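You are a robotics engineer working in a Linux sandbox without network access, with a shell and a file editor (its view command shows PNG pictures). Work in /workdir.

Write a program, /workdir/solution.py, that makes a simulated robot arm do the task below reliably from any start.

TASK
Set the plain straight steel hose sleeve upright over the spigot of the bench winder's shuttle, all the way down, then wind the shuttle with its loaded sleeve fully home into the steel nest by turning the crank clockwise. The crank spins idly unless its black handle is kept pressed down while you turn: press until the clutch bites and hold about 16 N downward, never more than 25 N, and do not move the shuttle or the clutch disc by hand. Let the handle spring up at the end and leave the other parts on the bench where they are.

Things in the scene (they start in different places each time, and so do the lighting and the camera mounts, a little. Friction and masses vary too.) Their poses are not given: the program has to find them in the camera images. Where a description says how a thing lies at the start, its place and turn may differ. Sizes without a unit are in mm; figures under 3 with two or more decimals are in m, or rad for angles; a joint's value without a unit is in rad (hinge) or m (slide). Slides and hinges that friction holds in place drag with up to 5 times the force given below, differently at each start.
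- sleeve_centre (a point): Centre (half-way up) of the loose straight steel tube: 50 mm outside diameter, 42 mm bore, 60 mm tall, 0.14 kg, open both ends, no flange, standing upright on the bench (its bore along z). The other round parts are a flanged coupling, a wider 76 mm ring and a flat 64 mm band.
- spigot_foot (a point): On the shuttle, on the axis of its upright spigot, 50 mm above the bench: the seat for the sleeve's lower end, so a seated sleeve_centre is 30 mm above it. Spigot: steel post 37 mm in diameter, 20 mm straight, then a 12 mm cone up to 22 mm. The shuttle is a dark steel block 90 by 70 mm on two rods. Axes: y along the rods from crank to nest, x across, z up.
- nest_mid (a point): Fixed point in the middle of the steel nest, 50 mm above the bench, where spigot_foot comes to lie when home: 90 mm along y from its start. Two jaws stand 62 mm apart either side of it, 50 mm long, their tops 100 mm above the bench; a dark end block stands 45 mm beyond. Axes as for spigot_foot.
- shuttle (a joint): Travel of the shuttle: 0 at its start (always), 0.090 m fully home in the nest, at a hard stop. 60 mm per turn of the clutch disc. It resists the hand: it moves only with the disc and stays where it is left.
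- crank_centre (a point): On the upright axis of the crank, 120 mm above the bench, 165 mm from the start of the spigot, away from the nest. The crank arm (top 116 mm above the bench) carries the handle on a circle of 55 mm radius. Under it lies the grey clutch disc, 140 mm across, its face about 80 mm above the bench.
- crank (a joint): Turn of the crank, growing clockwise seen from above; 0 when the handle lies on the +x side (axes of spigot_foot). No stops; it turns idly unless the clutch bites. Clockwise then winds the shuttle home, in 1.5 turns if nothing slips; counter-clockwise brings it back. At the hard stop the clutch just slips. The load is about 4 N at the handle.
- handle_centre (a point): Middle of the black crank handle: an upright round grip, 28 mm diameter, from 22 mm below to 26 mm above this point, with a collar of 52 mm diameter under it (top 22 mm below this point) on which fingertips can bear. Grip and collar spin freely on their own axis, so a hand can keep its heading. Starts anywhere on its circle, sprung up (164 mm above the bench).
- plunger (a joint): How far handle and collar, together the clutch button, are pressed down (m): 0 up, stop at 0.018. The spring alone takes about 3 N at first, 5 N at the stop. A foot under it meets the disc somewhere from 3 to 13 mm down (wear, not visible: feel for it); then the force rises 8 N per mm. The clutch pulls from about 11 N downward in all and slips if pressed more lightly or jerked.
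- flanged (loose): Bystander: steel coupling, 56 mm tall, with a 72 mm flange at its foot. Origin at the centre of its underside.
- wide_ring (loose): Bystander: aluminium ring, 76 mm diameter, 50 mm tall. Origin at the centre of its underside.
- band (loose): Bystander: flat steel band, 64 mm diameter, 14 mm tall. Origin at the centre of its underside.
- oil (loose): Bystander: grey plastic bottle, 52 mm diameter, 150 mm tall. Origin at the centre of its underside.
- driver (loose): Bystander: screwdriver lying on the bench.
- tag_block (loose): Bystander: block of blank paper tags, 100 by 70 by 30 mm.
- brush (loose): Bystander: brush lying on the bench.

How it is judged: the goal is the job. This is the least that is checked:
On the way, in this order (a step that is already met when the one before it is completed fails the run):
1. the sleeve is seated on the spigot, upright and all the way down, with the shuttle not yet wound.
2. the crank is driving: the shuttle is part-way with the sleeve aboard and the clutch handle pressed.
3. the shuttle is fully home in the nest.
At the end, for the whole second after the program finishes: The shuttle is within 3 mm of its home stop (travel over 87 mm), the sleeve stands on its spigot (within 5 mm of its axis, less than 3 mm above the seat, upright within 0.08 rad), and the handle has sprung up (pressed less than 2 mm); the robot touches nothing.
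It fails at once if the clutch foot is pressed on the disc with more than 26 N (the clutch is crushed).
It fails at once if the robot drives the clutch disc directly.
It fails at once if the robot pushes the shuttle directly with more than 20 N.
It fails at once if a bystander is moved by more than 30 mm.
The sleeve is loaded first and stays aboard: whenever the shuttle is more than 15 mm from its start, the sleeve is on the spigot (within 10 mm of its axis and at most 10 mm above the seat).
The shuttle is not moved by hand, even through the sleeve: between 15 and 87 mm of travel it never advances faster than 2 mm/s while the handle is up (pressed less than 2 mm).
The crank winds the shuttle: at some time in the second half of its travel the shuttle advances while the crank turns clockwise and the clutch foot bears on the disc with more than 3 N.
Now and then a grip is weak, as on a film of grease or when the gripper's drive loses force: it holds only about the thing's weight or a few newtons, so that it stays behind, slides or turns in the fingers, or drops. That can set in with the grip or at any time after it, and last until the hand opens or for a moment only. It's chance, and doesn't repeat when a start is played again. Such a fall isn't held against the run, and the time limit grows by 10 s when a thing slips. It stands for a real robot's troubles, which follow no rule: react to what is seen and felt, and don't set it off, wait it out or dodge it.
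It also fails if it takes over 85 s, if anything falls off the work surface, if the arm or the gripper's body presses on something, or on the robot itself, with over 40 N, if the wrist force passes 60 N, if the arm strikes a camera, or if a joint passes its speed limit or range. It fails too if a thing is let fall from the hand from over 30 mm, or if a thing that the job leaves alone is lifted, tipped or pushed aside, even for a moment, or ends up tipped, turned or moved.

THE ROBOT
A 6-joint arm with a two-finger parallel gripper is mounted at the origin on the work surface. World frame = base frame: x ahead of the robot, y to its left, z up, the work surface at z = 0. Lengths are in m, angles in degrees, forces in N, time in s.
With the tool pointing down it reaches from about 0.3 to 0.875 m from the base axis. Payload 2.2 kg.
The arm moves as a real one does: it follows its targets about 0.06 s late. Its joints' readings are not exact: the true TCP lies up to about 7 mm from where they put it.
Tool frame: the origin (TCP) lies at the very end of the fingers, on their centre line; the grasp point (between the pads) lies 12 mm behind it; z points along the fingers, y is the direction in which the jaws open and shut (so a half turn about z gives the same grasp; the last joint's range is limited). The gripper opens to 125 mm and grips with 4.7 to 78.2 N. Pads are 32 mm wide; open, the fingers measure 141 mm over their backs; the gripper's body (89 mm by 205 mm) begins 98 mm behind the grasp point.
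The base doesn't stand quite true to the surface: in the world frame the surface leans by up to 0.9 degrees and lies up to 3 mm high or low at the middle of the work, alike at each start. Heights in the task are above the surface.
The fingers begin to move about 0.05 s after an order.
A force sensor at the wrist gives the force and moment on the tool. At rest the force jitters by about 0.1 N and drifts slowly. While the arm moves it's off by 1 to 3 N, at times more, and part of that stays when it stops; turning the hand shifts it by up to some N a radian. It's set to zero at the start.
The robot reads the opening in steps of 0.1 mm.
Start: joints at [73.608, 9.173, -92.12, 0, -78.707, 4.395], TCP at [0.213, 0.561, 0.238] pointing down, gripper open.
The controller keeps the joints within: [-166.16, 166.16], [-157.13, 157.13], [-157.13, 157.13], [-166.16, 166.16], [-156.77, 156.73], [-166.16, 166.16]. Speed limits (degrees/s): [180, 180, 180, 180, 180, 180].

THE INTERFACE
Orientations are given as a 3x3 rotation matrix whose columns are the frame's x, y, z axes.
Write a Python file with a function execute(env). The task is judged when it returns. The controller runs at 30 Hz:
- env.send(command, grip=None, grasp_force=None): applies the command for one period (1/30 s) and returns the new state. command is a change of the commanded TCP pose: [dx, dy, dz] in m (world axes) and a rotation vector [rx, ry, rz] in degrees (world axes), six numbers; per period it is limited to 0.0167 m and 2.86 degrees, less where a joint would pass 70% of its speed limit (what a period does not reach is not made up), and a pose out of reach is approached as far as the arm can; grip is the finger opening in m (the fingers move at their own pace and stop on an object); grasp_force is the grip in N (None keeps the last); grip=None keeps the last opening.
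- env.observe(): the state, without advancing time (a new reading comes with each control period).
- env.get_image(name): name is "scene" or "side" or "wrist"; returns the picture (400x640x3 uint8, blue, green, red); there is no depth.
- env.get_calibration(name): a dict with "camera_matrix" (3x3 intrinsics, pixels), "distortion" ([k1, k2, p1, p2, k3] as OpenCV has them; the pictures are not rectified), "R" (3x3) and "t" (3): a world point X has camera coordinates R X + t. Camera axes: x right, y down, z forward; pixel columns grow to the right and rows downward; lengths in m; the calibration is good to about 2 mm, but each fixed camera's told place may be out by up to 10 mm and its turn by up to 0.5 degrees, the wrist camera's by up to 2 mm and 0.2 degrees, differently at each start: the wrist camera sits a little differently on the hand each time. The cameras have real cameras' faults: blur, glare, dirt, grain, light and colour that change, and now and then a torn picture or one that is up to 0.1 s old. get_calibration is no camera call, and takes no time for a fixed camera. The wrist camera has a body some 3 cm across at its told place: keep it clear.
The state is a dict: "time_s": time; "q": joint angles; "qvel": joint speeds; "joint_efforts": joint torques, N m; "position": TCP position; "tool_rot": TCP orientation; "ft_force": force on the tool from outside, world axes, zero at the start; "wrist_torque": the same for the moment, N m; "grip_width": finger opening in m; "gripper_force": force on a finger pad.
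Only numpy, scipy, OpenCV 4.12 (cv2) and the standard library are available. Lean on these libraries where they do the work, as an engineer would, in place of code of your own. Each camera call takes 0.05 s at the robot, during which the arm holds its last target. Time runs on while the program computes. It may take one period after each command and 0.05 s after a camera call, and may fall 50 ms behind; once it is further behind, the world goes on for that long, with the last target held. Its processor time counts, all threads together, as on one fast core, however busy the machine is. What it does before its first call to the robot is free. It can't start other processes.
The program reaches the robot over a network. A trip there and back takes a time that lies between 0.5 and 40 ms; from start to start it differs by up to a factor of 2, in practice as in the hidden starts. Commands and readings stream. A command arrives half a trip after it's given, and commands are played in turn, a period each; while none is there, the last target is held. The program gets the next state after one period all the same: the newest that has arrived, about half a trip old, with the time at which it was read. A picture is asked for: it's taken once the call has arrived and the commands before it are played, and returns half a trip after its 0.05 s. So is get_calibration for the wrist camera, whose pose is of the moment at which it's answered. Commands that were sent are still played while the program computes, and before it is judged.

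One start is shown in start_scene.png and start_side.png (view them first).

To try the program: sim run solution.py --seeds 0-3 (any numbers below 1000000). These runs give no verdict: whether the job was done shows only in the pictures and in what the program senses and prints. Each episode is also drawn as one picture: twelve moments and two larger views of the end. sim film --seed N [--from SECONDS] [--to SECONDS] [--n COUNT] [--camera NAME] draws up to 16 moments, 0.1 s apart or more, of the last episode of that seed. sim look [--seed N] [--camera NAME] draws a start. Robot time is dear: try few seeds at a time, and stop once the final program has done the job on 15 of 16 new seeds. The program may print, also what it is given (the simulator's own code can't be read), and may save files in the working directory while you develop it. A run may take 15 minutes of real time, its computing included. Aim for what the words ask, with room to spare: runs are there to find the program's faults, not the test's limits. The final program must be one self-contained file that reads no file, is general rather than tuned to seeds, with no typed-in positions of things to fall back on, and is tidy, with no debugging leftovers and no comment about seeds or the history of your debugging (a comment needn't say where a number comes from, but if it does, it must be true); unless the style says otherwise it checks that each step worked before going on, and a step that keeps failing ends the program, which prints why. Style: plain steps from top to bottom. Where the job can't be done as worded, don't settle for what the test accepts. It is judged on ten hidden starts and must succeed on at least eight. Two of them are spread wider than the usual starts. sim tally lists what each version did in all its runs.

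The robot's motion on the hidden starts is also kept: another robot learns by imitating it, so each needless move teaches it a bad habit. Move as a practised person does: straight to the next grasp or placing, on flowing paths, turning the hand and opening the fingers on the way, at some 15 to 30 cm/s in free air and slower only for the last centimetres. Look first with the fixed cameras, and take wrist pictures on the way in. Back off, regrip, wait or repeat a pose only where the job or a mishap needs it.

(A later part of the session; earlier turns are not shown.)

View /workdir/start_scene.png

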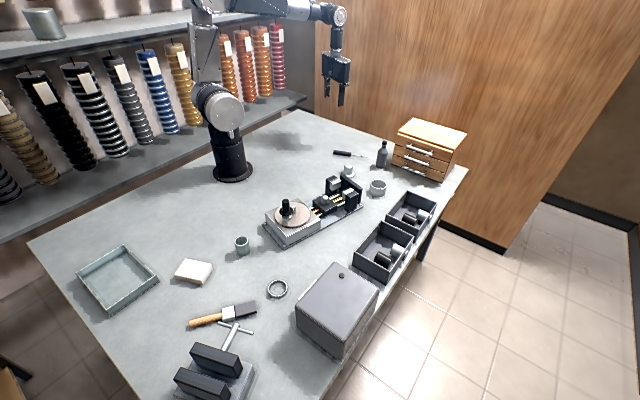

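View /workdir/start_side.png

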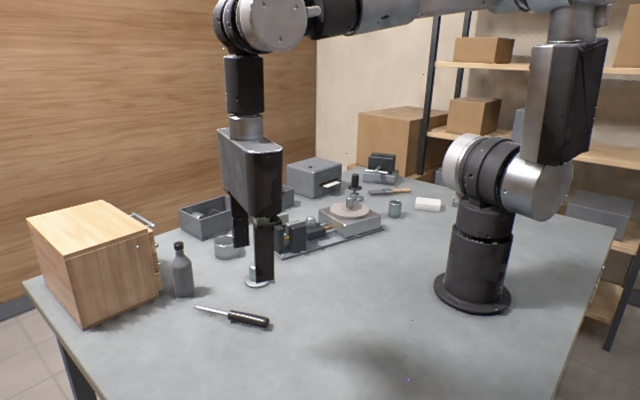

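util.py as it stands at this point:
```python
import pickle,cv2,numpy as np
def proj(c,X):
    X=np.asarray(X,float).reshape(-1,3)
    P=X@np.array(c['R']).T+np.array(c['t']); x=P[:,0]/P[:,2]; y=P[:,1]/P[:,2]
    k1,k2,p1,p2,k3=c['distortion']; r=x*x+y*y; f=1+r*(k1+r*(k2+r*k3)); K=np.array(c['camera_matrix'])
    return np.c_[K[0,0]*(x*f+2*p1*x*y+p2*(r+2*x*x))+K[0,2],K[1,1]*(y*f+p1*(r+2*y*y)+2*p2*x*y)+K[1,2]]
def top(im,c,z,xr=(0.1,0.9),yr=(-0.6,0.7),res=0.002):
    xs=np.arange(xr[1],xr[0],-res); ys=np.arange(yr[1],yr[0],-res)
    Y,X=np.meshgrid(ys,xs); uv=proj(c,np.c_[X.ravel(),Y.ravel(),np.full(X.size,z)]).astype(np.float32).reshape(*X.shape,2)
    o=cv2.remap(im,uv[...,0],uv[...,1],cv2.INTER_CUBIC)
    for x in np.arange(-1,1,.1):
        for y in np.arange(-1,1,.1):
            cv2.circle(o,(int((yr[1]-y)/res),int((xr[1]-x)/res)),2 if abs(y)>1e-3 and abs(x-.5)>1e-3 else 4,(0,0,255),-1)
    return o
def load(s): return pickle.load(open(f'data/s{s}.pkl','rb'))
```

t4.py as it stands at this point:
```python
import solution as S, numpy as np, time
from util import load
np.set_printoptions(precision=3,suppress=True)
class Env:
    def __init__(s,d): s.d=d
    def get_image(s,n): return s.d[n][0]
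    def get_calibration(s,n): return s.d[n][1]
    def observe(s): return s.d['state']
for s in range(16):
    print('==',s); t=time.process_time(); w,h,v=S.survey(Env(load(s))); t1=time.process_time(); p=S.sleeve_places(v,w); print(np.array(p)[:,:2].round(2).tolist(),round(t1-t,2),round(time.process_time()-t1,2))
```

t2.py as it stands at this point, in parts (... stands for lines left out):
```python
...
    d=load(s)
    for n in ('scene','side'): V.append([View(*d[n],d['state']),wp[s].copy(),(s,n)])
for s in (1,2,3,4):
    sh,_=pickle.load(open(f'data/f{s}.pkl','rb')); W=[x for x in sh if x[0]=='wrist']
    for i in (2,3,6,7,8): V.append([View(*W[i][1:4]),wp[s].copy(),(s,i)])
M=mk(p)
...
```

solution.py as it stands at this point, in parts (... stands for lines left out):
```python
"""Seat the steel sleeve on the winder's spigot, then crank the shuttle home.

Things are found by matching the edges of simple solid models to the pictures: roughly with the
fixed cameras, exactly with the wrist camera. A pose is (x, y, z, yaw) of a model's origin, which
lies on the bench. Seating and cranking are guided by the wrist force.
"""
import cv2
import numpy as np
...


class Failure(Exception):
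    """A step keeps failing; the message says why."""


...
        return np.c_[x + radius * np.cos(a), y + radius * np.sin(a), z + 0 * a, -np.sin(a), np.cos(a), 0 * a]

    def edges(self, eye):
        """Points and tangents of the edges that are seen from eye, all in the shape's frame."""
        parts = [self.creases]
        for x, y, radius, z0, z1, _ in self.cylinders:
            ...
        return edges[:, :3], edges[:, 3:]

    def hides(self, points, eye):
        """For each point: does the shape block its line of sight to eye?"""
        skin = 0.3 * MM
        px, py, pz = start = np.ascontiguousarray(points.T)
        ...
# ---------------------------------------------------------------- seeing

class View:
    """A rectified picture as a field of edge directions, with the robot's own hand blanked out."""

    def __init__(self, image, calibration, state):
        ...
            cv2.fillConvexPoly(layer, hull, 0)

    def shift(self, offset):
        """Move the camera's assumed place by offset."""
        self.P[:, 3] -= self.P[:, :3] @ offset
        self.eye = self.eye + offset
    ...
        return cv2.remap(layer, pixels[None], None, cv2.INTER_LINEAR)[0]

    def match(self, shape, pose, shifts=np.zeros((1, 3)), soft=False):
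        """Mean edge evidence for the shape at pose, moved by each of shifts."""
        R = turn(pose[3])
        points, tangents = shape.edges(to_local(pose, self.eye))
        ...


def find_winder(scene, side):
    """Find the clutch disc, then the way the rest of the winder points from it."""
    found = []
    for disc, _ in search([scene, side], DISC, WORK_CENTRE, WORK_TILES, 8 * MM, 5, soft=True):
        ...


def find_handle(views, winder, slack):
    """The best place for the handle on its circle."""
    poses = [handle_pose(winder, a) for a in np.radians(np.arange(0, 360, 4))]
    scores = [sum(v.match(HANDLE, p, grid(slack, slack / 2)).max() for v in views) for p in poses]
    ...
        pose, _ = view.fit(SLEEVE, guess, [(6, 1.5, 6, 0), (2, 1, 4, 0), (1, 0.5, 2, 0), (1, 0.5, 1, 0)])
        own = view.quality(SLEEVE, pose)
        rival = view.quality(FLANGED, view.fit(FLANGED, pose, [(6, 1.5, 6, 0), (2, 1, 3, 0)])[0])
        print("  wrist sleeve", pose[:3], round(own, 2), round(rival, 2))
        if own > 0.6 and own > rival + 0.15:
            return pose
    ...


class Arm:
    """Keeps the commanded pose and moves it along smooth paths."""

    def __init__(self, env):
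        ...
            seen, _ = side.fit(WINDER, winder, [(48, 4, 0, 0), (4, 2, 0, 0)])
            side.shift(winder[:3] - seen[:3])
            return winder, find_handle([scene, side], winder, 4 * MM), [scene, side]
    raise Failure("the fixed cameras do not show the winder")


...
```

```bash
cd /workdir; cat > solution.py <<'E'
"""Seat the steel sleeve on the winder's spigot, then crank the shuttle home.

Things are found by matching the edges of simple solid models to the pictures: roughly with the
fixed cameras, exactly with the wrist camera. Seating and cranking are guided by the wrist force.
Units are m, rad, N and s, except in the models, which are in mm.
"""
from dataclasses import dataclass
from typing import NamedTuple

import cv2
import numpy as np
from scipy.ndimage import maximum_filter
from scipy.spatial import ConvexHull
from scipy.spatial.transform import Rotation

cv2.setNumThreads(1)

MM = 1e-3
DT = 1 / 30
UP = np.array([0.0, 0.0, 1.0])
ATTEMPTS = 4

SPEED = 0.27                 # in free air
TURN_RATE = np.radians(60)   # of the hand
LOOK_HEIGHT = 0.18           # of the fingertips, for wrist pictures
CLUTTER_HEIGHT = 60 * MM     # the low bystanders stay below this
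WORK_CENTRE, WORK_TILES = (0.52, 0.0), (3, 6)  # the bench within the arm's reach, in tiles of 0.2 m

SLEEVE_WIDTH = 50 * MM
SLEEVE_HALF = 30 * MM        # half its height
SLEEVE_OPENING = 74 * MM
SLEEVE_GRIP = 40.0
SEATED = np.array([0, 0, 80]) * MM  # the seated sleeve's centre, with the shuttle at its start
SPIGOT_LENGTH = 32 * MM

CRANK_CENTRE = np.array([0, -165, 0]) * MM
CRANK_ARM = np.array([55, 0, 0]) * MM
COLLAR_TOP = 142 * MM
HANDLE_WIDTH = 28 * MM
HANDLE_GRIP = 35.0
PRESS = 16.5
CRANK_RATE = 1.7
TRAVEL = 90 * MM
TRAVEL_PER_RAD = 60 * MM / (2 * np.pi)


class Failure(Exception):
    """A step keeps failing; the message says why."""


# ---------------------------------------------------------------- geometry and models

def turn(yaw, pitch=0.0):
    c, s, cp, sp = np.cos(yaw), np.sin(yaw), np.cos(pitch), np.sin(pitch)
    return np.array([[c * cp, -s, c * sp], [s * cp, c, s * sp], [-sp, 0, cp]])


def wrap(angle, period=2 * np.pi):
    return (angle + period / 2) % period - period / 2


def at_height(point, z):
    return np.array([point[0], point[1], z])


def grid(reach, step, dz=0):
    a = np.arange(-round(reach / step), round(reach / step) + 1) * step
    return np.stack(np.meshgrid(a, a, [-dz, 0, dz] if dz else [0], indexing="ij"), -1).reshape(-1, 3)


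class Pose(NamedTuple):
    origin: np.ndarray
    yaw: float = 0.0
    pitch: float = 0.0

    @property
    def R(self):
        return turn(self.yaw, self.pitch)

    def to_world(self, points):
        return np.asarray(points) @ self.R.T + self.origin

    def to_local(self, points):
        return (np.asarray(points) - self.origin) @ self.R


class Shape:
    """Boxes (x0, x1, y0, y1, z0, z1) and cylinders along z (x, y, radius, z0, z1[, bore radius])."""

    def __init__(self, boxes=(), cylinders=(), spacing=8):
        self.boxes = np.reshape(boxes, (-1, 3, 2)) * MM
        self.cylinders = [np.array((*c, 0)[:6]) * MM for c in cylinders]
        self.spacing = spacing * MM
        parts = []
        for (x0, x1), (y0, y1), (z0, z1) in self.boxes:
            corners = [(x0, y0), (x1, y0), (x1, y1), (x0, y1)]
            for a, b in zip(corners, corners[1:] + corners[:1]):
                parts += [self.line((*a, z1), (*b, z1)), self.line((*a, z0), (*b, z0)), self.line((*a, z0), (*a, z1))]
        for x, y, radius, z0, z1, bore in self.cylinders:
            parts += [self.circle(x, y, z, r) for z in {z0, z1} for r in (radius, bore) if r]
        self.creases = np.vstack(parts)
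        self.points = self.creases[:, :3]

    def line(self, a, b):
        a, b = np.array(a), np.array(b)
        length = np.linalg.norm(b - a)
        n = int(length / self.spacing)
        u = (np.arange(n)[:, None] + 0.5) / max(n, 1)
        return np.hstack([a + u * (b - a), np.tile((b - a) / max(length, MM), (n, 1))])

    def circle(self, x, y, z, radius):
        a = np.linspace(0, 2 * np.pi, max(12, int(2 * np.pi * radius / self.spacing)), endpoint=False)
        return np.c_[x + radius * np.cos(a), y + radius * np.sin(a), z + 0 * a, -np.sin(a), np.cos(a), 0 * a]

    def edges(self, eye):
        """Points and tangents of the edges that are seen from eye, all in the shape's frame."""
        parts = [self.creases]
        for x, y, radius, z0, z1, _ in self.cylinders:
            distance = np.hypot(eye[0] - x, eye[1] - y)
            if distance > 0.25 * abs(eye[2] - z1) + radius:
                for side in (-1, 1):
                    a = np.arctan2(eye[1] - y, eye[0] - x) + side * np.arccos(radius / distance)
                    foot = (x + radius * np.cos(a), y + radius * np.sin(a))
                    parts.append(self.line((*foot, z0), (*foot, z1)))
        edges = np.vstack(parts)
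        edges = edges[~self.hides(edges[:, :3], eye)]
        return edges[:, :3], edges[:, 3:]

    def hides(self, points, eye):
        """For each point: does the shape block its line of sight to eye?"""
        skin = 0.3 * MM
        px, py, pz = start = np.ascontiguousarray(points.T)
        rx, ry, rz = ray = eye[:, None] - start + 1e-9
        low = (self.boxes[..., :1] + skin - start) / ray
        high = (self.boxes[..., 1:] - skin - start) / ray
        hidden = (np.minimum(low, high).max(1).clip(0) < np.maximum(low, high).min(1)).any(0)
        for x, y, radius, z0, z1, bore in self.cylinders:
            if z1 > z0:
                low, high = (z0 + skin - pz) / rz, (z1 - skin - pz) / rz
                enter, leave = np.minimum(low, high).clip(0), np.maximum(low, high)
                closest = np.clip(((x - px) * rx + (y - py) * ry) / (rx * rx + ry * ry), enter, leave)
                t = np.array([closest, enter, leave])
                off_axis = np.hypot(px + t * rx - x, py + t * ry - y)
                hidden |= (leave > enter) & (off_axis[0] < radius - skin) & (off_axis.max(0) > bore + skin)
        return hidden


# The winder's origin lies on the bench under the spigot's start; y runs from the crank to the nest.
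BASE_BOXES = [(-85, 85, -265, 157, 0, 13), (-80, 80, -245, -85, 13, 62)]
NEST_BOXES = [(-64, 64, 135, 155, 13, 98), (51, 80, 65, 115, 13, 99), (-80, -51, 65, 115, 13, 99),
              (31, 51, 65, 115, 65, 100), (-51, -31, 65, 115, 65, 100)]
SHUTTLE_BOX = (-45, 45, -35, 35, 22, 50)
CRANK_CYLINDERS = [(0, -165, 70, 65, 81), (0, -165, 13, 81, 120)]
SPIGOT_CYLINDERS = [(0, 0, 18.5, 50, 70), (0, 0, 11, 82, 82)]
WINDER = Shape(BASE_BOXES + NEST_BOXES + [SHUTTLE_BOX], CRANK_CYLINDERS + SPIGOT_CYLINDERS, 10)
FRAME = Shape(BASE_BOXES + NEST_BOXES, CRANK_CYLINDERS)
NEST = Shape(NEST_BOXES)
SHUTTLE = Shape([SHUTTLE_BOX], SPIGOT_CYLINDERS[1:], 3)

# These have their origin on the bench, on their axis.
DISC = Shape([], [(0, 0, 70, 65, 81)], 14)
HANDLE = Shape([], [(0, 0, 14, 142, 190), (0, 0, 26, 137, 142)], 4)
BOTTLE = Shape([], [(0, 0, 26, 0, 100), (0, 0, 11, 120, 150)], 10)
LOOKALIKES = [Shape([], [(0, 0, 36, 0, 7), (0, 0, 22, 7, 56)], 7),  # flanged coupling
              Shape([], [(0, 0, 38, 0, 50, 34)]),                   # wide ring
              Shape([], [(0, 0, 32, 0, 14, 26)]),                   # band
              BOTTLE]

# These have their origin in the sleeve's centre.
SLEEVE = Shape([], [(0, 0, 25, -30, 30, 21)], 5)
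RIM = Shape([], [(0, 0, 25, 30, 30, 21)], 5)

# In the tool frame: the gripper's body, the wrist above it and the wrist camera.
HAND_BOXES = [(-45, 45, -103, 103, -220, -110), (-50, 50, -50, 50, -400, -220), (45, 90, -22, 22, -230, -185)]


def finger_boxes(opening):
    half = opening / 2 / MM
    return [(-17, 17, half - 1, half + 11, -130, 1), (-17, 17, -half - 11, 1 - half, -130, 1)]


# ---------------------------------------------------------------- seeing

class View:
    """A rectified picture as a field of edge directions, with the robot's own hand blanked out."""

    def __init__(self, image, calibration, state):
        K, distortion, R, t = (np.array(calibration[k], float) for k in ("camera_matrix", "distortion", "R", "t"))
        self.P = K @ np.c_[R, t]
        self.eye = -R.T @ t
        grey = cv2.undistort(cv2.cvtColor(image, cv2.COLOR_BGR2GRAY), K, distortion)
        smooth = cv2.GaussianBlur(np.sqrt(grey.astype(np.float32) + 10), (0, 0), 0.8)
        gx, gy = cv2.Sobel(smooth, cv2.CV_32F, 1, 0), cv2.Sobel(smooth, cv2.CV_32F, 0, 1)
        energy = gx * gx + gy * gy + 1e-6
        noise = 4 * np.median(energy[::4, ::4]) + 0.3
        weight = 1 / np.sqrt(energy * (cv2.GaussianBlur(energy, (0, 0), 2.5) + noise))
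        # Doubled angles, so that it does not matter which side of an edge is the darker one.
        self.sharp = cv2.merge([(gx * gx - gy * gy) * weight, 2 * gx * gy * weight])
        self.soft = cv2.GaussianBlur(self.sharp, (0, 0), 1.5)
        self.clear = np.ones(grey.shape, np.uint8)
        for box in finger_boxes(state["grip_width"]) + [(-25, 25, -104, 104, -190, -128)]:
            corners = np.stack(np.meshgrid(box[:2], box[2:4], box[4:]), -1).reshape(-1, 3) * MM
            self.blank(corners @ state["tool_rot"].T + state["position"])

    def project(self, points):
        h = points @ self.P[:, :3].T + self.P[:, 3]
        return h[..., :2] / h[..., 2:]

    def blank(self, points):
        hull = cv2.convexHull(self.project(points).round().astype(np.int32))
        for layer in (self.sharp, self.soft, self.clear):
            cv2.fillConvexPoly(layer, hull, 0)

    def shift(self, offset):
        """Move the camera's assumed place by offset."""
        self.P[:, 3] -= self.P[:, :3] @ offset
        self.eye = self.eye + offset

    def match(self, shape, pose, shifts=np.zeros((1, 3)), soft=False):
        """Mean edge evidence for the shape at pose, moved by each of shifts."""
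        points, tangents = (a @ pose.R.T for a in shape.edges(pose.to_local(self.eye)))
        du, dv = (self.project(points + pose.origin + MM * tangents) - self.project(points + pose.origin)).T
        length = np.hypot(du, dv) + 1e-9
        expected = (np.array([dv * dv - du * du, -2 * du * dv]) / (length * length.sum())).T.astype(np.float32)
        origins = ((pose.origin + shifts) @ self.P[:, :3].T + self.P[:, 3]).astype(np.float32)
        offsets = (points @ self.P[:, :3].T).astype(np.float32)
        scores = []
        for i in range(0, len(shifts), 256):
            u, v, w = (origins[i:i + 256, k, None] + offsets[:, k] for k in range(3))
            found = cv2.remap(self.soft if soft else self.sharp, u / w, v / w, cv2.INTER_LINEAR)
            scores.append(np.einsum("ij,j", found.reshape(len(u), -1), expected.ravel()))
        return np.concatenate(scores)

    def quality(self, shape, pose):
        """Edge evidence for the part of the shape that is in the picture: about 1 if it is there, 0 if not."""
        points, _ = shape.edges(pose.to_local(self.eye))
        pixels = self.project(pose.to_world(points)).astype(np.float32)
        in_picture = cv2.remap(self.clear, pixels[None], None, cv2.INTER_NEAREST).mean()
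        return self.match(shape, pose)[0] / max(0.3, in_picture)

    def fit(self, shape, pose, stages):
        """The best pose near the given one, and its quality.

        Each stage tries a grid around the best pose so far: (reach, step, height step in mm, yaw step in degrees).
        Height is varied along the line of sight, so that it changes only the size in the picture.
        """
        for reach, step, dz, dyaw in stages:
            shifts = grid(reach * MM, step * MM, dz * MM)
            sight = self.eye - pose.to_world(shape.points.mean(0))
            shifts[:, :2] += shifts[:, 2:] * sight[:2] / sight[2]
            turned = [pose._replace(yaw=pose.yaw + a) for a in np.radians([-dyaw, 0, dyaw] if dyaw else [0])]
            scores = np.array([self.match(shape, p, shifts, soft=step >= 3) for p in turned])
            i, j = np.unravel_index(scores.argmax(), scores.shape)
            pose = turned[i]._replace(origin=pose.origin + shifts[j])
        return pose, self.quality(shape, pose)


ROUND_STAGES = [(6, 1.5, 7, 0), (2, 1, 4, 0), (1, 0.5, 2, 0), (1, 0.5, 1, 0)]
WINDER_STAGES = [(30, 3, 0, 2), (6, 3, 7, 1.2), (3, 1.5, 4, 0.7), (2, 1, 2, 0.4), (1, 0.5, 2, 0.3), (1, 0.5, 1, 0.15)]


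def best(fits):
    return max(fits, key=lambda fit: fit[1])


def photograph(env, camera, frames=1):
    image = np.mean([env.get_image(camera) for _ in range(frames)], axis=0, dtype=np.float32)
    return View(image.astype(np.uint8), env.get_calibration(camera), env.observe())


def search(views, shape, centre, tiles, step, count, soft=False, slack=1):
    """The best places for a shape, as (pose, score), on tiles of 0.2 m around the pose centre.

    The views may disagree about a place within a square of slack steps.
    """
    n = round(0.2 / step)
    xs, ys, inner = ((np.arange(k * n) - (k * n - 1) / 2) * step for k in (*tiles, 1))
    tile = np.stack(np.meshgrid(inner, inner, [0], indexing="ij"), -1).reshape(-1, 3)

    def moved(x, y):
        return centre._replace(origin=centre.origin + [x, y, 0])

    total = np.mean([maximum_filter(np.block([[view.match(shape, moved(x, y), tile, soft).reshape(n, n)
                                               for y in ys.reshape(-1, n).mean(1)]
                                              for x in xs.reshape(-1, n).mean(1)]), slack) for view in views], axis=0)
    ranked = cv2.GaussianBlur(total, (0, 0), 0.25 * slack)
    peaks = np.argwhere(ranked == maximum_filter(ranked, round(0.045 / step)))
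    peaks = peaks[np.argsort(-ranked[tuple(peaks.T)])[:count]]
    return [(moved(xs[i], ys[j]), total[i, j]) for i, j in peaks]


def find_winder(scene, side):
    """Find the clutch disc, then the way the rest of the winder points from it."""
    fits = []
    for disc, _ in search([scene, side], DISC, Pose(at_height(WORK_CENTRE, 0)), WORK_TILES, 8 * MM, 6, soft=True):
        poses = [Pose(disc.origin - turn(yaw) @ CRANK_CENTRE, yaw) for yaw in np.radians(np.arange(-180, 180, 8))]
        pose = max(poses, key=lambda p: scene.match(WINDER, p, grid(8 * MM, 8 * MM), soft=True).max())
        fits.append(scene.fit(WINDER, pose, [(16, 4, 0, 3), (8, 4, 0, 2), (4, 2, 0, 1), (2, 1, 0, 0.5)]))
        if fits[-1][1] > 0.45:
            break
    return best(fits)


def find_handle(views, winder):
    """The best place for the handle on its circle."""
    poses = [Pose(winder.to_world(CRANK_CENTRE + turn(a) @ CRANK_ARM)) for a in np.radians(np.arange(0, 360, 4))]
    return max(poses, key=lambda p: sum(v.match(HANDLE, p, grid(4 * MM, 2 * MM)).max() for v in views))


def on_winder(winder, point):
    x, y, _ = winder.to_local(point) / MM
    return abs(x) < 100 and -280 < y < 170


def in_reach(point):
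    return 0.28 < np.hypot(*point[:2]) < 0.82


def sleeve_places(bench):
    """Places to look for the sleeve according to the fixed cameras, the likeliest first."""
    def score(shape, origin):
        scores = [view.match(shape, Pose(origin), grid(12 * MM, 2 * MM)).max() for view in bench.views]
        return (np.mean(scores) + max(scores)) / 2

    sure, unsure = [], []
    centre = Pose(at_height(WORK_CENTRE, SLEEVE_HALF))
    for pose, _ in search(bench.views, SLEEVE, centre, WORK_TILES, 4 * MM, 10, slack=5):
        if in_reach(pose.origin) and not on_winder(bench.winder, pose.origin):
            own = score(SLEEVE, pose.origin)
            rival = max(score(shape, at_height(pose.origin, 0)) for shape in LOOKALIKES)
            print("  cand", pose.origin[:2], round(own, 2), round(rival, 2))  #DBG
            if own > 0.7 and own > rival + 0.1:
                sure.append(pose.origin)
            elif own > 0.45 and own > rival - 0.1:
                unsure.append(pose.origin)
    # A sleeve that does not stand out most likely stands where the nest hides it from the scene camera.
    spots = grid(0.3, 0.01) + SLEEVE_HALF * UP
    spots = bench.winder.to_world(spots[NEST.hides(spots, bench.winder.to_local(bench.views[0].eye))])
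    hidden = [spot for spot in spots if not on_winder(bench.winder, spot)]
    return sure + ([np.mean(hidden, axis=0)] if hidden else []) + unsure[:4]


def standing_sleeve(view, place):
    """The sleeve standing on the bench near place in a wrist picture, and the quality of the fit."""
    fits = [(None, 0)]
    for guess, _ in search([view], RIM, Pose(at_height(place, SLEEVE_HALF - 5 * MM)), (2, 2), 3 * MM, 4, soft=True):
        pose, own = view.fit(SLEEVE, guess, ROUND_STAGES)
        foot = Pose(pose.origin - SLEEVE_HALF * UP)
        rival = max(view.fit(shape, foot, [(30, 3, 0, 0)] + ROUND_STAGES[:2])[1] for shape in LOOKALIKES[:3])
        print("  wrist sleeve", pose.origin, round(own, 2), round(rival, 2))  #DBG
        if own > rival + 0.1:
            fits.append((pose, own))
    return best(fits)


def held_sleeve(view, tcp, heading):
    """The sleeve between the fingers, which may have slid or swung in them, and the quality of the fit."""
    rim, _ = best(view.fit(RIM, Pose(tcp - drop * MM * UP, heading), [(14, 1, 3, 0), (1, 0.5, 2, 0), (1, 0.5, 1, 0)])
                  for drop in (-6, 2, 10, 18))
    top = rim.origin + SLEEVE_HALF * UP
    poses = [Pose(top - turn(heading, pitch) @ UP * SLEEVE_HALF, heading, pitch)
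             for pitch in np.radians(np.arange(-30, 31, 1.5))]
    return view.fit(SLEEVE, max(poses, key=lambda p: view.match(SLEEVE, p, grid(MM, MM)).max()), [(1, 0.5, 1, 0)])


def loaded_shuttle(view, winder):
    """From a wrist picture: the shuttle's travel, and whether the sleeve is seated on it."""
    winder, quality = view.fit(FRAME, winder, WINDER_STAGES[1:])
    along = np.outer(np.arange(-4, 95, 0.5) * MM, winder.R[:, 1])
    rough = along[view.match(RIM, Pose(winder.to_world(SEATED)), along, soft=True).argmax()]
    sleeve, seen = view.fit(RIM, Pose(winder.to_world(SEATED) + rough), ROUND_STAGES)
    x, y, z = winder.to_local(sleeve.origin) - SEATED
    # The sleeve has play on the spigot, so the travel is read from the shuttle itself.
    travels = y + np.arange(-4, 4.1, 0.25) * MM
    scores = view.match(SHUTTLE, winder._replace(origin=winder.to_world([0, y, 0])), np.outer(travels - y, winder.R[:, 1]))
    print("shuttle", np.array([x, y, z, travels[scores.argmax()]]) / MM, quality, seen, scores.max())  #DBG
    seated = abs(x) < 6 * MM and abs(z) < 12 * MM
    return (travels[scores.argmax()], seated), min(quality, seen)


# ---------------------------------------------------------------- moving

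def hand(heading, lean=0.0):
    """The tool pointing down with its camera towards heading, and its body leaning that way by lean."""
    return Rotation.from_matrix(turn(heading, lean) @ np.diag([1, -1, -1]))


class Arm:
    """Keeps the commanded pose and moves it along smooth paths."""

    def __init__(self, env):
        self.env = env
        self.state = env.observe()
        self.target = np.array(self.state["position"])
        self.rotation = Rotation.from_matrix(self.state["tool_rot"])
        self.stride = np.zeros(3)
        self.bias = np.zeros(3)

    @property
    def position(self):
        return np.array(self.state["position"])

    @property
    def force(self):
        return self.state["ft_force"] - self.bias

    @property
    def heading(self):
        jaws = self.rotation.as_matrix()[:, 1]
        return np.arctan2(jaws[0], -jaws[1])

    def holds(self, width):
        return abs(self.state["grip_width"] - width) < 5 * MM

    def step(self, target, rotation=None, **fingers):
        rotation = self.rotation if rotation is None else rotation
        spin = (rotation * self.rotation.inv()).as_rotvec(degrees=True)
        self.stride = target - self.target
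        self.state = self.env.send(np.r_[self.stride, spin], **fingers)
        self.target, self.rotation = np.array(target), rotation

    def path(self, legs, rotation=None, turning=slice(None)):
        """Poses, one a period, along legs (point, speed) with the corners and ends rounded off.

        The hand turns to rotation during the legs picked by turning, which slow down for it if need be.
        """
        start = self.rotation
        spin = np.zeros(3) if rotation is None else (rotation * start.inv()).as_rotvec()
        points = np.array([self.target] + [point for point, _ in legs])
        durations = np.linalg.norm(np.diff(points, axis=0), axis=1) / [speed for _, speed in legs] + 1e-4
        durations[turning] *= max(1, np.linalg.norm(spin) / TURN_RATE / durations[turning].sum())
        shares = np.zeros(len(legs))
        shares[turning] = durations[turning] / durations[turning].sum()
        times, knots = np.r_[0, durations.cumsum()], np.c_[points, np.r_[0, shares.cumsum()]]
        window = np.hanning(14)[1:-1]
        clock = np.arange(2 - len(window), times[-1] / DT + len(window)) * DT
        samples = [np.convolve(np.interp(clock, times, k), window / window.sum(), "valid") for k in knots.T]
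        for sample in np.transpose(samples):
            yield sample[:3], Rotation.from_rotvec(sample[3] * spin) * start

    def move(self, legs, rotation=None, turning=slice(None), until=lambda: False, **fingers):
        """Follow the legs. Brakes and gives False if until() comes true on the way."""
        for point, attitude in self.path(legs, rotation, turning):
            self.step(point, attitude, **fingers)
            if until():
                for _ in range(3):
                    self.step(self.target + 0.5 * self.stride)
                return False
        return True

    def grip(self, opening, force=None):
        """Move the fingers and wait until they are there or stopped by something."""
        for i in range(45):
            before = self.state["grip_width"]
            self.step(self.target, grip=opening, grasp_force=force)
            width = self.state["grip_width"]
            if abs(width - opening) < 5 * MM or (i > 3 and abs(width - before) < 0.15 * MM):
                return

    def look(self, measure, enough):
        """What measure finds in a wrist picture, or None if its quality stays under enough. Zeroes the force."""
        for _ in range(10):
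            self.step(self.target)
            if np.abs(self.state["qvel"]).max() < 2:
                break
        for frames in (1, 2, 3):
            view = photograph(self.env, "wrist", frames)
            self.state = self.env.observe()
            self.bias = np.array(self.state["ft_force"])
            found, quality = measure(view)
            print("look", measure.__name__, round(float(quality), 2))  #DBG
            if quality > enough:
                return found
        return None


@dataclass
class Bench:
    """What is known about the things on the bench."""
    views: list
    winder: Pose
    handle: Pose
    bottle: np.ndarray
    heading: float  # of the hand at the winder: jaws across the rods, so that its long body clears the handle

    def obstacles(self):
        return np.vstack([self.winder.to_world(WINDER.points), self.handle.to_world(HANDLE.points), self.bottle])


def arc(start, end, obstacles, radius, hanging=0.0):
    """Legs over the obstacles from start to end (or above it, if need be), the first of them straight up.

    radius is how far fingers and load stick out sideways, hanging how far the load hangs below the fingertips.
    """
    margin = 28 * MM
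    share = np.linspace(0, 1, 41)
    way = start + np.outer(share, end - start)
    distance = np.linalg.norm(way[:, None, :2] - obstacles[:, :2], axis=2)
    under_fingers = np.where(distance < radius + margin, obstacles[:, 2], 0).max(1).clip(CLUTTER_HEIGHT)
    under_body = np.where(distance < 0.112 + margin, obstacles[:, 2], 0).max(1)
    way[:, 2] = np.max([way[:, 2], under_fingers + hanging + margin, under_body - 0.11 + margin], axis=0)
    corners = ConvexHull(np.r_[np.c_[share, way[:, 2]], [(0, -1), (1, -1)]]).vertices
    return [(way[i], SPEED) for i in sorted(corners) if i < len(way)]


def crowding(tcp, rotation, obstacles):
    """How much the hand, opened for the sleeve, falls short of a comfortable gap to the obstacles."""
    points = rotation.inv().apply(obstacles - tcp)[:, None]
    boxes = np.reshape(finger_boxes(SLEEVE_OPENING) + HAND_BOXES, (-1, 3, 2)) * MM
    gap = np.linalg.norm(points - points.clip(boxes[..., 0], boxes[..., 1]), axis=2).min()
    return max(0, 22 * MM - gap)


def free_heading(tcp, obstacles, preferred):
    """The heading nearest to the preferred one that leaves the hand room, within the last joint's range."""
    headings = preferred + np.radians(np.arange(-180, 181, 5))
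    headings = headings[np.abs(headings - np.arctan2(tcp[1], tcp[0])) < np.radians(148)]
    return min(headings, key=lambda h: abs(h - preferred) + 200 * crowding(tcp, hand(h), obstacles))


def fly(arm, bench, end, heading, opening, extra=np.zeros((0, 3))):
    """Take the empty hand to end, turning it and opening the fingers once it is clear."""
    legs = arc(arm.target, end, np.vstack([bench.obstacles(), extra]), opening / 2 + 12 * MM)
    for point, rotation in arm.path(legs, hand(heading), slice(1, None)):
        arm.step(point, rotation, grip=opening if point[2] > legs[0][0][2] - 25 * MM else None)


# ---------------------------------------------------------------- the steps

def survey(arm):
    """Find the winder, its handle and the tall bottle with the fixed cameras."""
    for _ in range(ATTEMPTS):
        scene, side = views = [photograph(arm.env, camera, 2) for camera in ("scene", "side")]
        winder, quality = find_winder(scene, side)
        print("winder", winder, quality)  #DBG
        if quality > 0.3:
            break
    else:
        raise Failure("the fixed cameras do not show the winder")
    # Both cameras are a little out of place; make them agree about the winder.
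    side.shift(winder.origin - side.fit(WINDER, winder, [(48, 4, 0, 0), (4, 2, 0, 0)])[0].origin)
    (bottle, _), = search(views, BOTTLE, Pose(at_height(WORK_CENTRE, 0)), WORK_TILES, 5 * MM, 1, slack=3)
    print("bottle", bottle.origin, _)  #DBG
    heading = arm.heading + wrap(winder.yaw + np.pi / 2 - arm.heading, np.pi)
    return Bench(views, winder, find_handle(views, winder), bottle.to_world(BOTTLE.points), heading)


def find_sleeve(arm, bench, places):
    """Fly to each place in turn until the wrist camera shows the sleeve."""
    for place in places:
        heading = free_heading(at_height(place, SLEEVE_HALF), bench.obstacles(), bench.heading)
        fly(arm, bench, at_height(place, LOOK_HEIGHT), heading, 0.11)
        sleeve = arm.look(lambda view: standing_sleeve(view, place), 0.55)
        if sleeve is not None:
            return sleeve
    raise Failure("the sleeve is nowhere to be seen")


def pick_sleeve(arm, bench, sleeve):
    """Grip the standing sleeve by its upper half. True if it is between the fingers."""
    grasp = sleeve.origin
    heading = free_heading(grasp, bench.obstacles(), arm.heading)
    above = at_height(grasp, max(grasp[2] + 0.07, arm.target[2] - 0.06))
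    arm.move([(above, SPEED), (grasp + 25 * MM * UP, 0.22), (grasp, 0.1)], hand(heading), slice(1),
             until=lambda: arm.force[2] > 10, grip=SLEEVE_OPENING)
    if arm.target[2] > grasp[2] + 10 * MM:
        return False
    arm.grip(0, SLEEVE_GRIP)
    print("gripped", arm.state["grip_width"], arm.force)  #DBG
    return arm.holds(SLEEVE_WIDTH)


def carry(arm, bench, end, rotation):
    """Take the held sleeve to end. False if it is lost on the way."""
    legs = arc(arm.target, end, bench.obstacles(), 38 * MM, SLEEVE_HALF)
    return arm.move(legs, rotation, slice(1, None), until=lambda: not arm.holds(SLEEVE_WIDTH))


def lower_onto(arm, goal, feel_from):
    """Lower the held sleeve until it bears on something, giving way to sideways forces from feel_from above goal.

    Gives the height above goal at which it came to rest, or None if nothing was felt.
    """
    entry = goal + feel_from * UP
    for point, _ in arm.path([(entry + 30 * MM * UP, SPEED), (entry, 0.15), (goal - 0.02 * UP, 0.05)]):
        arm.step(point)
        if point[2] < entry[2] - 3 * MM or arm.force[2] > 8 or not arm.holds(SLEEVE_WIDTH):
            break
    bearing = 0
    for _ in range(120):
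        force, height = arm.force, arm.position[2] - goal[2]
        bearing = bearing + 1 if force[2] > 2.5 else 0
        if bearing >= (3 if height < 10 * MM else 30):
            return height
        if height < -12 * MM or not arm.holds(SLEEVE_WIDTH):
            return None
        sideways = np.clip(2 * MM * (force[:2] - force[:2].clip(-1, 1)), -0.015, 0.015)
        down = np.interp(height, [4 * MM, 14 * MM], [0.02, 0.05]) * np.clip(1 - force[2] / 5, -0.2, 1)
        arm.step(arm.target + np.r_[sideways, -down] * DT)
    return height


def seat_sleeve(arm, bench):
    """Carry the held sleeve to the spigot, push it down and let go. True if it was felt to reach the seat."""
    def measure(view):
        sleeve, seen = held_sleeve(view, arm.position, arm.heading)
        print("held", (sleeve.origin - arm.position) / MM, np.degrees(sleeve.pitch), seen)  #DBG
        view.blank(sleeve.to_world(1.1 * SLEEVE.points))
        winder, quality = view.fit(WINDER, bench.winder, WINDER_STAGES)
        print("winder", winder, quality)  #DBG
        return (sleeve if seen > 0.35 else Pose(arm.position), winder), quality

    for _ in range(ATTEMPTS):
        if not carry(arm, bench, at_height(bench.winder.origin, LOOK_HEIGHT), hand(bench.heading)):
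            return False
        found = arm.look(measure, 0.4)
        if found is None:
            raise Failure("the wrist camera does not show the spigot")
        sleeve, bench.winder = found
        hold = arm.position - sleeve.origin
        if abs(sleeve.pitch) > np.radians(5):
            hold = Rotation.from_matrix(turn(arm.heading) @ sleeve.R.T).apply(hold)
            arm.move([(arm.target, SPEED)], hand(arm.heading, -sleeve.pitch))
        height = lower_onto(arm, bench.winder.to_world(SEATED) + hold, SPIGOT_LENGTH + 10 * MM)
        print("seat", height, arm.force)  #DBG
        if height is None or height < 10 * MM:
            arm.grip(SLEEVE_OPENING)
            return height is not None
    raise Failure("the sleeve does not go down over the spigot")


def inspect_shuttle(arm, bench, travel):
    """Look down on the shuttle, expected at about travel. Gives its travel and whether it carries the seated sleeve."""
    over = bench.winder.to_world([0, travel, 0]) - turn(bench.heading) @ [0.06, 0, 0]
    fly(arm, bench, at_height(over, LOOK_HEIGHT + 0.02), bench.heading, 0.1, bench.winder.to_world(SLEEVE.points + SEATED))
    return arm.look(lambda view: loaded_shuttle(view, bench.winder), 0.5) or (travel, False)


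def load_sleeve(arm, bench):
    """Get the sleeve from the bench onto the spigot."""
    places = sleeve_places(bench)
    for _ in range(ATTEMPTS):
        sleeve = find_sleeve(arm, bench, places)
        if pick_sleeve(arm, bench, sleeve) and seat_sleeve(arm, bench):
            return
        print("The sleeve slipped; looking for it.")
        arm.grip(SLEEVE_OPENING)
        if np.linalg.norm((arm.target - bench.winder.origin)[:2]) < 0.04 and inspect_shuttle(arm, bench, 0)[1]:
            return
        places = [arm.target, sleeve.origin]
    raise Failure("the sleeve keeps slipping out of the fingers")


def take_handle(arm, bench):
    """Set the fingertips on the handle's collar. Gives the handle's direction from the crank's axis, or None."""
    def measure(view):
        winder, quality = view.fit(FRAME, bench.winder, WINDER_STAGES[1:])
        handle, seen = view.fit(HANDLE, find_handle([view], winder), ROUND_STAGES[1:])
        print("handle", winder, quality, handle.origin, seen, np.linalg.norm((handle.origin - winder.to_world(CRANK_CENTRE))[:2]))  #DBG
        return (winder, handle), min(quality, seen)

    fly(arm, bench, at_height(bench.handle.origin, 0.22), bench.heading, 0.09, bench.winder.to_world(SLEEVE.points + SEATED))
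    found = arm.look(measure, 0.35)
    if found is None:
        raise Failure("the wrist camera does not show the handle")
    bench.winder, bench.handle = found
    collar = at_height(bench.handle.origin, (bench.handle.origin[2] + bench.winder.origin[2]) / 2 + COLLAR_TOP)
    above = at_height(collar, max(collar[2] + 65 * MM, arm.target[2] - 20 * MM))
    for point, _ in arm.path([(above, 0.15), (collar + 12 * MM * UP, 0.13), (collar - 14 * MM * UP, 0.025)]):
        height = arm.position[2] - collar[2]
        arm.step(point, grip=HANDLE_WIDTH + (7 if height < 45 * MM else 28) * MM, grasp_force=10)
        if arm.force[2] > (2.2 if height < 11 * MM else 7):
            print("touch", height, arm.force)  #DBG
            spoke = bench.handle.origin - bench.winder.to_world(CRANK_CENTRE)
            return np.arctan2(spoke[1], spoke[0]) if height < 18 * MM else None
    return None


def turn_crank(arm, bench, angle, needed, press):
    """Grip the handle, press it and turn it clockwise by the needed angle, until the stop is felt.

    The hand follows the crank's circle, whose centre gives way to the radial force and whose height
    holds the downward force. Gives the angle turned, and whether the stop was felt.
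    """
    centre = arm.target - turn(angle) @ CRANK_ARM
    lowest = arm.position[2] - 21 * MM
    turned = rate = 0.0
    loads, stop_felt = [], False
    for i in range(600):
        outward, backward, downward = arm.force @ turn(angle)
        if (i > 12 and not arm.holds(HANDLE_WIDTH)) or arm.position[2] < lowest or np.hypot(outward, backward) > 25:
            print("The handle slipped or stuck; letting go of it.")
            break
        if rate > 0.5:
            loads.append(backward)
        # At the hard stop the load jumps to the force at which the clutch slips.
        if turned > needed - 0.4 and len(loads) > 12 and min(loads[-3:]) > np.median(loads[-25:-4]) + 1.3:
            stop_felt = True
        finished = stop_felt or turned > needed + 1.6
        if finished and rate == 0:
            break
        biting = downward > (press - 2.5 if rate == 0 else press - 5)
        wanted = np.interp(needed - turned, [0.1, 0.8], [0.65, 1]) * CRANK_RATE if biting and not finished else 0
        rate = np.clip(wanted, rate - 5 * DT, rate + 2.5 * DT)
        angle -= rate * DT
        turned += rate * DT
        sink = np.clip(1.2 * MM * (press - downward), -0.02, 0.012)
        centre = centre + DT * turn(angle) @ [1.0 * MM * outward, 0, -sink]
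        arm.step(centre + turn(angle) @ CRANK_ARM, grip=0, grasp_force=HANDLE_GRIP)
    bench.handle = Pose(at_height(arm.position, bench.handle.origin[2]))
    return turned, stop_felt


def release_handle(arm, bench):
    """Ease off the handle, so that neither it nor the arm jumps, then open the fingers and rise off it."""
    for _ in range(15):
        if np.linalg.norm(arm.force) < 6:
            break
        arm.step(arm.target + DT * (2.5 * MM * arm.force).clip(-0.03, 0.03))
    arm.grip(HANDLE_WIDTH + 15 * MM)


def wind_home(arm, bench):
    """Crank until the wrist camera shows the shuttle at its home stop."""
    travel, press = 0.0, PRESS
    for _ in range(ATTEMPTS):
        angle = take_handle(arm, bench)
        if angle is None:
            continue
        turned, stop_felt = turn_crank(arm, bench, angle, (TRAVEL - travel) / TRAVEL_PER_RAD, press)
        print("turned", np.degrees(turned), stop_felt)  #DBG
        release_handle(arm, bench)
        expected = min(TRAVEL, travel + turned * TRAVEL_PER_RAD)
        travel, loaded = inspect_shuttle(arm, bench, expected)
        if not loaded:
            raise Failure("the sleeve is not seen on the shuttle")
        if travel > TRAVEL - (2.5 if stop_felt else 1.5) * MM:
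            return
        print(f"The shuttle is only at {travel / MM:.0f} mm; winding on.")
        if travel < expected - 5 * MM:
            press = min(press + 1.5, 20)
    raise Failure("the shuttle does not come home")


def execute(env):
    arm = Arm(env)
    try:
        bench = survey(arm)
        load_sleeve(arm, bench)
        wind_home(arm, bench)
        print("Done: the sleeve is on the spigot and the shuttle is home.")
    except Failure as reason:
        print(f"Stopped: {reason}.")
E
mv solution.py work.py
cat > t4.py <<'E'
import work as S, numpy as np, time, pickle
from util import load
np.set_printoptions(precision=3,suppress=True)
class Env:
    def __init__(s,d): s.d=d
    def get_image(s,n): return s.d[n][0]
    def get_calibration(s,n): return s.d[n][1]
    def observe(s): return s.d['state']
B={}
for s in range(16):
    print('==',s); t=time.process_time(); b=S.survey(S.Arm(Env(load(s)))); B[s]=b; t1=time.process_time(); p=S.sleeve_places(b); print(np.array(p)[:,:2].round(2).tolist(),round(t1-t,2),round(time.process_time()-t1,2))
for s in (1,2,3,4):
    sh,_=pickle.load(open(f'data/f{s}.pkl','rb')); W=[x for x in sh if x[0]=='wrist']
    for i in (1,5,6): print('f',s,i); v=S.View(*W[i][1:4]); print(S.standing_sleeve(v,W[i][3]['position']))
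for s in (1,2):
    sh,_=pickle.load(open(f'data/r{s}.pkl','rb')); W=[x for x in sh if x[0]=='wrist']; V=[S.View(*w[1:4]) for w in W]
    t=time.process_time();print(S.standing_sleeve(V[0],W[0][3]['position']),time.process_time()-t)
    t=time.process_time();h=S.held_sleeve(V[1],W[1][3]['position'],B[s].heading); print(h,h[0].origin-W[1][3]['position'],time.process_time()-t)
    w=V[1].fit(S.WINDER,B[s].winder,S.WINDER_STAGES); print(w)
    print(S.loaded_shuttle(V[3],w[0]))
E
python3 t4.py | awk '!/cand/ || $(NF-1)>0.6'
```

```text
== 0
winder Pose(origin=array([0.598, 0.146, 0.   ]), yaw=np.float64(-0.296705972839036), pitch=0.0) 0.546807050704956
bottle [0.603 0.497 0.   ] 0.56130886
  cand [ 0.53  -0.218] 1.05 0.68
[[0.53, -0.22], [0.59, 0.34], [0.61, 0.5], [0.59, -0.21], [0.39, 0.41]] 0.83 0.4
== 1
winder Pose(origin=array([0.545, 0.145, 0.   ]), yaw=np.float64(0.270526034059121), pitch=0.0) 0.6375278234481812
bottle [0.613 0.482 0.   ] 0.57223606
  cand [0.614 0.482] 0.63 0.71
  cand [ 0.522 -0.358] 0.63 0.76
[[0.46, 0.34], [0.61, 0.48], [0.65, 0.34], [0.67, 0.45], [0.45, 0.34]] 0.8 0.39
== 2
winder Pose(origin=array([0.536, 0.136, 0.   ]), yaw=np.float64(-0.24434609527920617), pitch=0.0) 0.6677243709564209
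bottle [0.568 0.492 0.   ] 0.6433861
  cand [ 0.482 -0.322] 1.02 0.76
  cand [0.702 0.338] 0.62 0.77
  cand [0.57  0.494] 0.62 0.66
[[0.48, -0.32], [0.51, 0.33], [0.57, 0.49], [0.47, -0.38], [0.6, -0.19]] 0.83 0.42
== 3
winder Pose(origin=array([0.462, 0.105, 0.   ]), yaw=np.float64(0.05235987755982989), pitch=0.0) 0.5986554622650146
bottle [0.613 0.478 0.   ] 0.49349827
  cand [ 0.43  -0.286] 1.05 0.7
  cand [0.682 0.338] 0.63 0.95
[[0.43, -0.29], [0.4, 0.3], [0.62, 0.47], [0.36, 0.43], [0.6, 0.52]] 0.83 0.41
== 4
winder Pose(origin=array([0.627, 0.121, 0.   ]), yaw=np.float64(-0.26179938779914946), pitch=0.0) 0.6775218844413757
bottle [0.552 0.463 0.   ] 0.6050954
  cand [0.498 0.358] 0.81 0.48
  cand [0.55  0.462] 0.63 0.7
[[0.5, 0.36], [0.62, 0.31], [0.55, 0.46], [0.45, -0.38], [0.53, 0.52], [0.31, 0.45]] 0.74 0.37
== 5
winder Pose(origin=array([0.646, 0.011, 0.   ]), yaw=np.float64(-0.1308996938995747), pitch=0.0) 0.5682379007339478
bottle [0.547 0.448 0.   ] 0.6854093
  cand [0.406 0.386] 0.81 0.61
  cand [0.55  0.446] 0.66 0.76
[[0.41, 0.39], [0.62, 0.2], [0.76, -0.13], [0.59, 0.37], [0.61, 0.42]] 0.79 0.42
== 6
winder Pose(origin=array([0.513, 0.132, 0.   ]), yaw=np.float64(-0.08726646259971647), pitch=0.0) 0.5951788425445557
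bottle [0.542 0.522 0.   ] 0.6715343
[[0.47, 0.32], [0.39, 0.42], [0.61, -0.45]] 0.77 0.4
== 7
winder Pose(origin=array([0.57 , 0.172, 0.   ]), yaw=np.float64(-0.1658062789394613), pitch=0.0) 0.6337602138519287
bottle [0.552 0.492 0.   ] 0.6140402
  cand [0.378 0.286] 1.05 0.71
  cand [0.726 0.374] 0.61 0.68
[[0.38, 0.29], [0.54, 0.37], [0.55, 0.49], [0.73, 0.37], [0.47, -0.4]] 0.77 0.4
== 8
winder Pose(origin=array([0.552, 0.135, 0.   ]), yaw=np.float64(0.15707963267948966), pitch=0.0) 0.6980651617050171
bottle [0.593 0.453 0.   ] 0.5747155
  cand [0.718 0.322] 0.66 0.72
[[0.48, 0.33], [0.59, 0.45], [0.45, -0.33], [0.72, 0.32], [0.48, 0.36]] 0.84 0.35
== 9
winder Pose(origin=array([0.492, 0.014, 0.   ]), yaw=np.float64(0.15707963267948966), pitch=0.0) 0.6998615264892578
bottle [0.593 0.492 0.   ] 0.62949765
  cand [ 0.39  -0.198] 0.91 0.65
  cand [0.646 0.306] 0.68 0.91
[[0.39, -0.2], [0.42, 0.2]] 0.86 0.36
== 10
winder Pose(origin=array([0.584, 0.08 , 0.   ]), yaw=np.float64(-0.2181661564992912), pitch=0.0) 0.7284337282180786
bottle [0.562 0.463 0.   ] 0.789465
  cand [ 0.566 -0.254] 0.89 0.52
  cand [0.566 0.462] 0.73 0.81
[[0.57, -0.25], [0.56, 0.27], [0.57, 0.46], [0.69, 0.33], [0.59, 0.39], [0.62, 0.43]] 0.85 0.4
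== 11
winder Pose(origin=array([0.53 , 0.134, 0.   ]), yaw=np.float64(-0.296705972839036), pitch=0.0) 0.706688642501831
bottle [0.552 0.453 0.   ] 0.6931643
  cand [ 0.378 -0.282] 0.92 0.6
  cand [0.55  0.454] 0.65 0.72
  cand [0.722 0.342] 0.64 0.67
[[0.38, -0.28], [0.51, 0.33], [0.55, 0.45], [0.72, 0.34], [0.45, -0.3], [0.66, 0.45]] 0.78 0.37
== 12
winder Pose(origin=array([0.613, 0.1  , 0.   ]), yaw=np.float64(-0.20071286397934793), pitch=0.0) 0.6920850872993469
bottle [0.573 0.468 0.   ] 0.6213859
  cand [ 0.486 -0.37 ] 0.88 0.68
  cand [0.578 0.466] 0.64 0.7
[[0.49, -0.37], [0.59, 0.29], [0.58, 0.47], [0.61, 0.39], [0.73, 0.31], [0.41, 0.42]] 0.76 0.42
== 13
winder Pose(origin=array([0.637, 0.074, 0.   ]), yaw=np.float64(-0.15707963267948966), pitch=0.0) 0.6187660098075867
bottle [0.593 0.463 0.   ] 0.66632134
  cand [ 0.522 -0.374] 0.94 0.66
  cand [0.594 0.462] 0.71 0.75
[[0.52, -0.37], [0.61, 0.26], [0.59, 0.46], [0.63, 0.39], [0.56, -0.45]] 0.77 0.4
== 14
winder Pose(origin=array([0.475, 0.125, 0.   ]), yaw=np.float64(0.2181661564992912), pitch=0.0) 0.6570160984992981
bottle [0.583 0.497 0.   ] 0.65037906
  cand [ 0.538 -0.426] 0.9 0.67
  cand [0.582 0.498] 0.68 0.67
  cand [0.478 0.398] 0.64 0.76
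  cand [ 0.618 -0.146] 0.64 0.36
[[0.54, -0.43], [0.39, 0.32], [0.58, 0.5], [0.62, -0.15], [0.71, -0.35], [0.64, 0.47]] 0.86 0.42
== 15
winder Pose(origin=array([0.574, 0.054, 0.   ]), yaw=np.float64(-0.2792526803190928), pitch=0.0) 0.7142540216445923
bottle [0.557 0.503 0.   ] 0.6950906
  cand [ 0.422 -0.478] 0.99 0.72
  cand [0.562 0.502] 0.74 0.77
  cand [0.71 0.37] 0.72 0.87
  cand [0.514 0.366] 0.64 0.75
[[0.42, -0.48], [0.56, 0.24], [0.56, 0.5], [0.71, -0.37]] 0.79 0.39
f 1 1
  wrist sleeve [0.441 0.349 0.014] 1.12 0.7
  wrist sleeve [0.621 0.379 0.021] 0.57 1.15
  wrist sleeve [0.474 0.342 0.024] 0.31 0.7
  wrist sleeve [0.564 0.293 0.039] 0.26 0.25
(Pose(origin=array([0.441, 0.349, 0.014]), yaw=np.float64(0.0), pitch=0.0), np.float64(1.1229568719863892))
f 1 5
  wrist sleeve [ 0.507 -0.352  0.029] 0.75 1.0
  wrist sleeve [ 0.627 -0.421  0.035] 0.29 0.37
  wrist sleeve [ 0.608 -0.484  0.013] 0.24 0.29
  wrist sleeve [ 0.398 -0.454  0.039] 0.23 0.42
(None, 0)
f 1 6
  wrist sleeve [0.532 0.163 0.011] 0.41 0.41
  wrist sleeve [0.5   0.079 0.039] 0.39 0.42
  wrist sleeve [0.604 0.111 0.015] 0.34 0.38
  wrist sleeve [0.556 0.095 0.039] 0.36 0.54
(None, 0)
f 2 1
  wrist sleeve [0.471 0.404 0.011] 0.62 1.0
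  wrist sleeve [0.541 0.442 0.016] 0.27 0.46
  wrist sleeve [0.598 0.214 0.034] 0.4 0.6
  wrist sleeve [0.307 0.483 0.033] 0.15 0.2
(None, 0)
f 2 5
  wrist sleeve [ 0.475 -0.322  0.018] 1.1 0.71
  wrist sleeve [ 0.474 -0.366  0.028] 0.33 0.58
  wrist sleeve [ 0.571 -0.439  0.025] 0.28 0.36
  wrist sleeve [ 0.414 -0.142  0.011] 0.19 0.25
(Pose(origin=array([ 0.475, -0.322,  0.018]), yaw=np.float64(0.0), pitch=0.0), np.float64(1.099187970161438))
f 2 6
  wrist sleeve [0.5   0.015 0.037] 0.42 0.87
  wrist sleeve [0.496 0.081 0.032] 0.31 0.53
  wrist sleeve [0.468 0.09  0.037] 0.35 0.39
  wrist sleeve [ 0.491 -0.035  0.039] 0.32 0.41
(None, 0)
f 3 1
  wrist sleeve [0.428 0.347 0.019] 0.62 0.86
  wrist sleeve [0.551 0.452 0.012] 0.44 0.54
  wrist sleeve [0.631 0.363 0.018] 0.34 1.07
  wrist sleeve [0.393 0.227 0.028] 0.35 0.45
(None, 0)
f 3 5
  wrist sleeve [ 0.418 -0.268  0.021] 1.17 0.58
  wrist sleeve [ 0.399 -0.314  0.013] 0.41 0.47
  wrist sleeve [ 0.566 -0.406  0.015] 0.3 0.4
  wrist sleeve [ 0.424 -0.445  0.035] 0.24 0.37
(Pose(origin=array([ 0.418, -0.268,  0.021]), yaw=np.float64(0.0), pitch=0.0), np.float64(1.166123867034912))
f 3 6
  wrist sleeve [0.446 0.109 0.027] 0.35 0.48
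  wrist sleeve [0.358 0.142 0.036] 0.32 0.39
  wrist sleeve [0.457 0.053 0.019] 0.37 0.46
  wrist sleeve [0.414 0.053 0.037] 0.25 0.46
(None, 0)
f 4 1
  wrist sleeve [0.505 0.362 0.012] 1.05 0.72
  wrist sleeve [0.539 0.46  0.028] 0.6 0.63
  wrist sleeve [0.619 0.398 0.038] 0.41 0.89
  wrist sleeve [0.581 0.285 0.031] 0.23 0.46
(Pose(origin=array([0.505, 0.362, 0.012]), yaw=np.float64(0.0), pitch=0.0), np.float64(1.0542749166488647))
f 4 5
  wrist sleeve [ 0.478 -0.328  0.015] 0.68 1.19
  wrist sleeve [ 0.608 -0.398  0.02 ] 0.35 0.42
  wrist sleeve [ 0.582 -0.44   0.022] 0.22 0.43
  wrist sleeve [ 0.459 -0.456  0.039] 0.31 0.45
(None, 0)
f 4 6
  wrist sleeve [0.557 0.08  0.037] 0.46 0.48
  wrist sleeve [ 0.598 -0.045  0.03 ] 0.25 0.39
  wrist sleeve [0.607 0.07  0.039] 0.41 0.46
  wrist sleeve [0.635 0.123 0.031] 0.55 0.59
(None, 0)
  wrist sleeve [0.441 0.347 0.015] 1.07 0.62
  wrist sleeve [0.613 0.378 0.036] 0.48 0.94
  wrist sleeve [0.576 0.474 0.029] 0.32 0.47
  wrist sleeve [0.478 0.341 0.011] 0.34 0.64
(Pose(origin=array([0.441, 0.347, 0.015]), yaw=np.float64(0.0), pitch=0.0), np.float64(1.0743720531463623)) 0.1527753080000025
(Pose(origin=array([0.543, 0.142, 0.2  ]), yaw=np.float64(1.841322360854018), pitch=np.float64(0.0)), np.float64(0.7758619543434917)) [-0.002 -0.002  0.   ] 0.07621159500000019
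(Pose(origin=array([ 0.532,  0.152, -0.008]), yaw=np.float64(0.2792526803190926), pitch=0.0), np.float64(0.7012660226030071))
shuttle [ 1.174 92.518 -4.    90.018] 0.9695689130759408 1.3054749965667725 0.42303714
((np.float64(0.09001830073521094), np.True_), np.float64(0.9695689130759408))
  wrist sleeve [ 0.664 -0.292  0.028] 0.69 0.83
  wrist sleeve [ 0.477 -0.322  0.02 ] 0.99 0.67
  wrist sleeve [ 0.47  -0.369  0.014] 0.42 0.65
  wrist sleeve [ 0.404 -0.435  0.011] 0.36 0.47
(Pose(origin=array([ 0.477, -0.322,  0.02 ]), yaw=np.float64(0.0), pitch=0.0), np.float64(0.9947772026062012)) 0.18496920200000133
(Pose(origin=array([0.549, 0.149, 0.239]), yaw=np.float64(1.3264502315156903), pitch=np.float64(-0.3141592653589793)), np.float64(0.23128600982395378)) [ 0.011  0.012 -0.01 ] 0.08104302599999968
(Pose(origin=array([ 0.53 ,  0.134, -0.011]), yaw=np.float64(-0.23125612588924868), pitch=0.0), np.float64(0.8416757051068073))
shuttle [ 8.542 85.973 -8.    89.973] 0.9336595501096445 0.3543701767921448 0.40459132
((np.float64(0.08997349575930351), np.False_), np.float64(0.3543701767921448))
```

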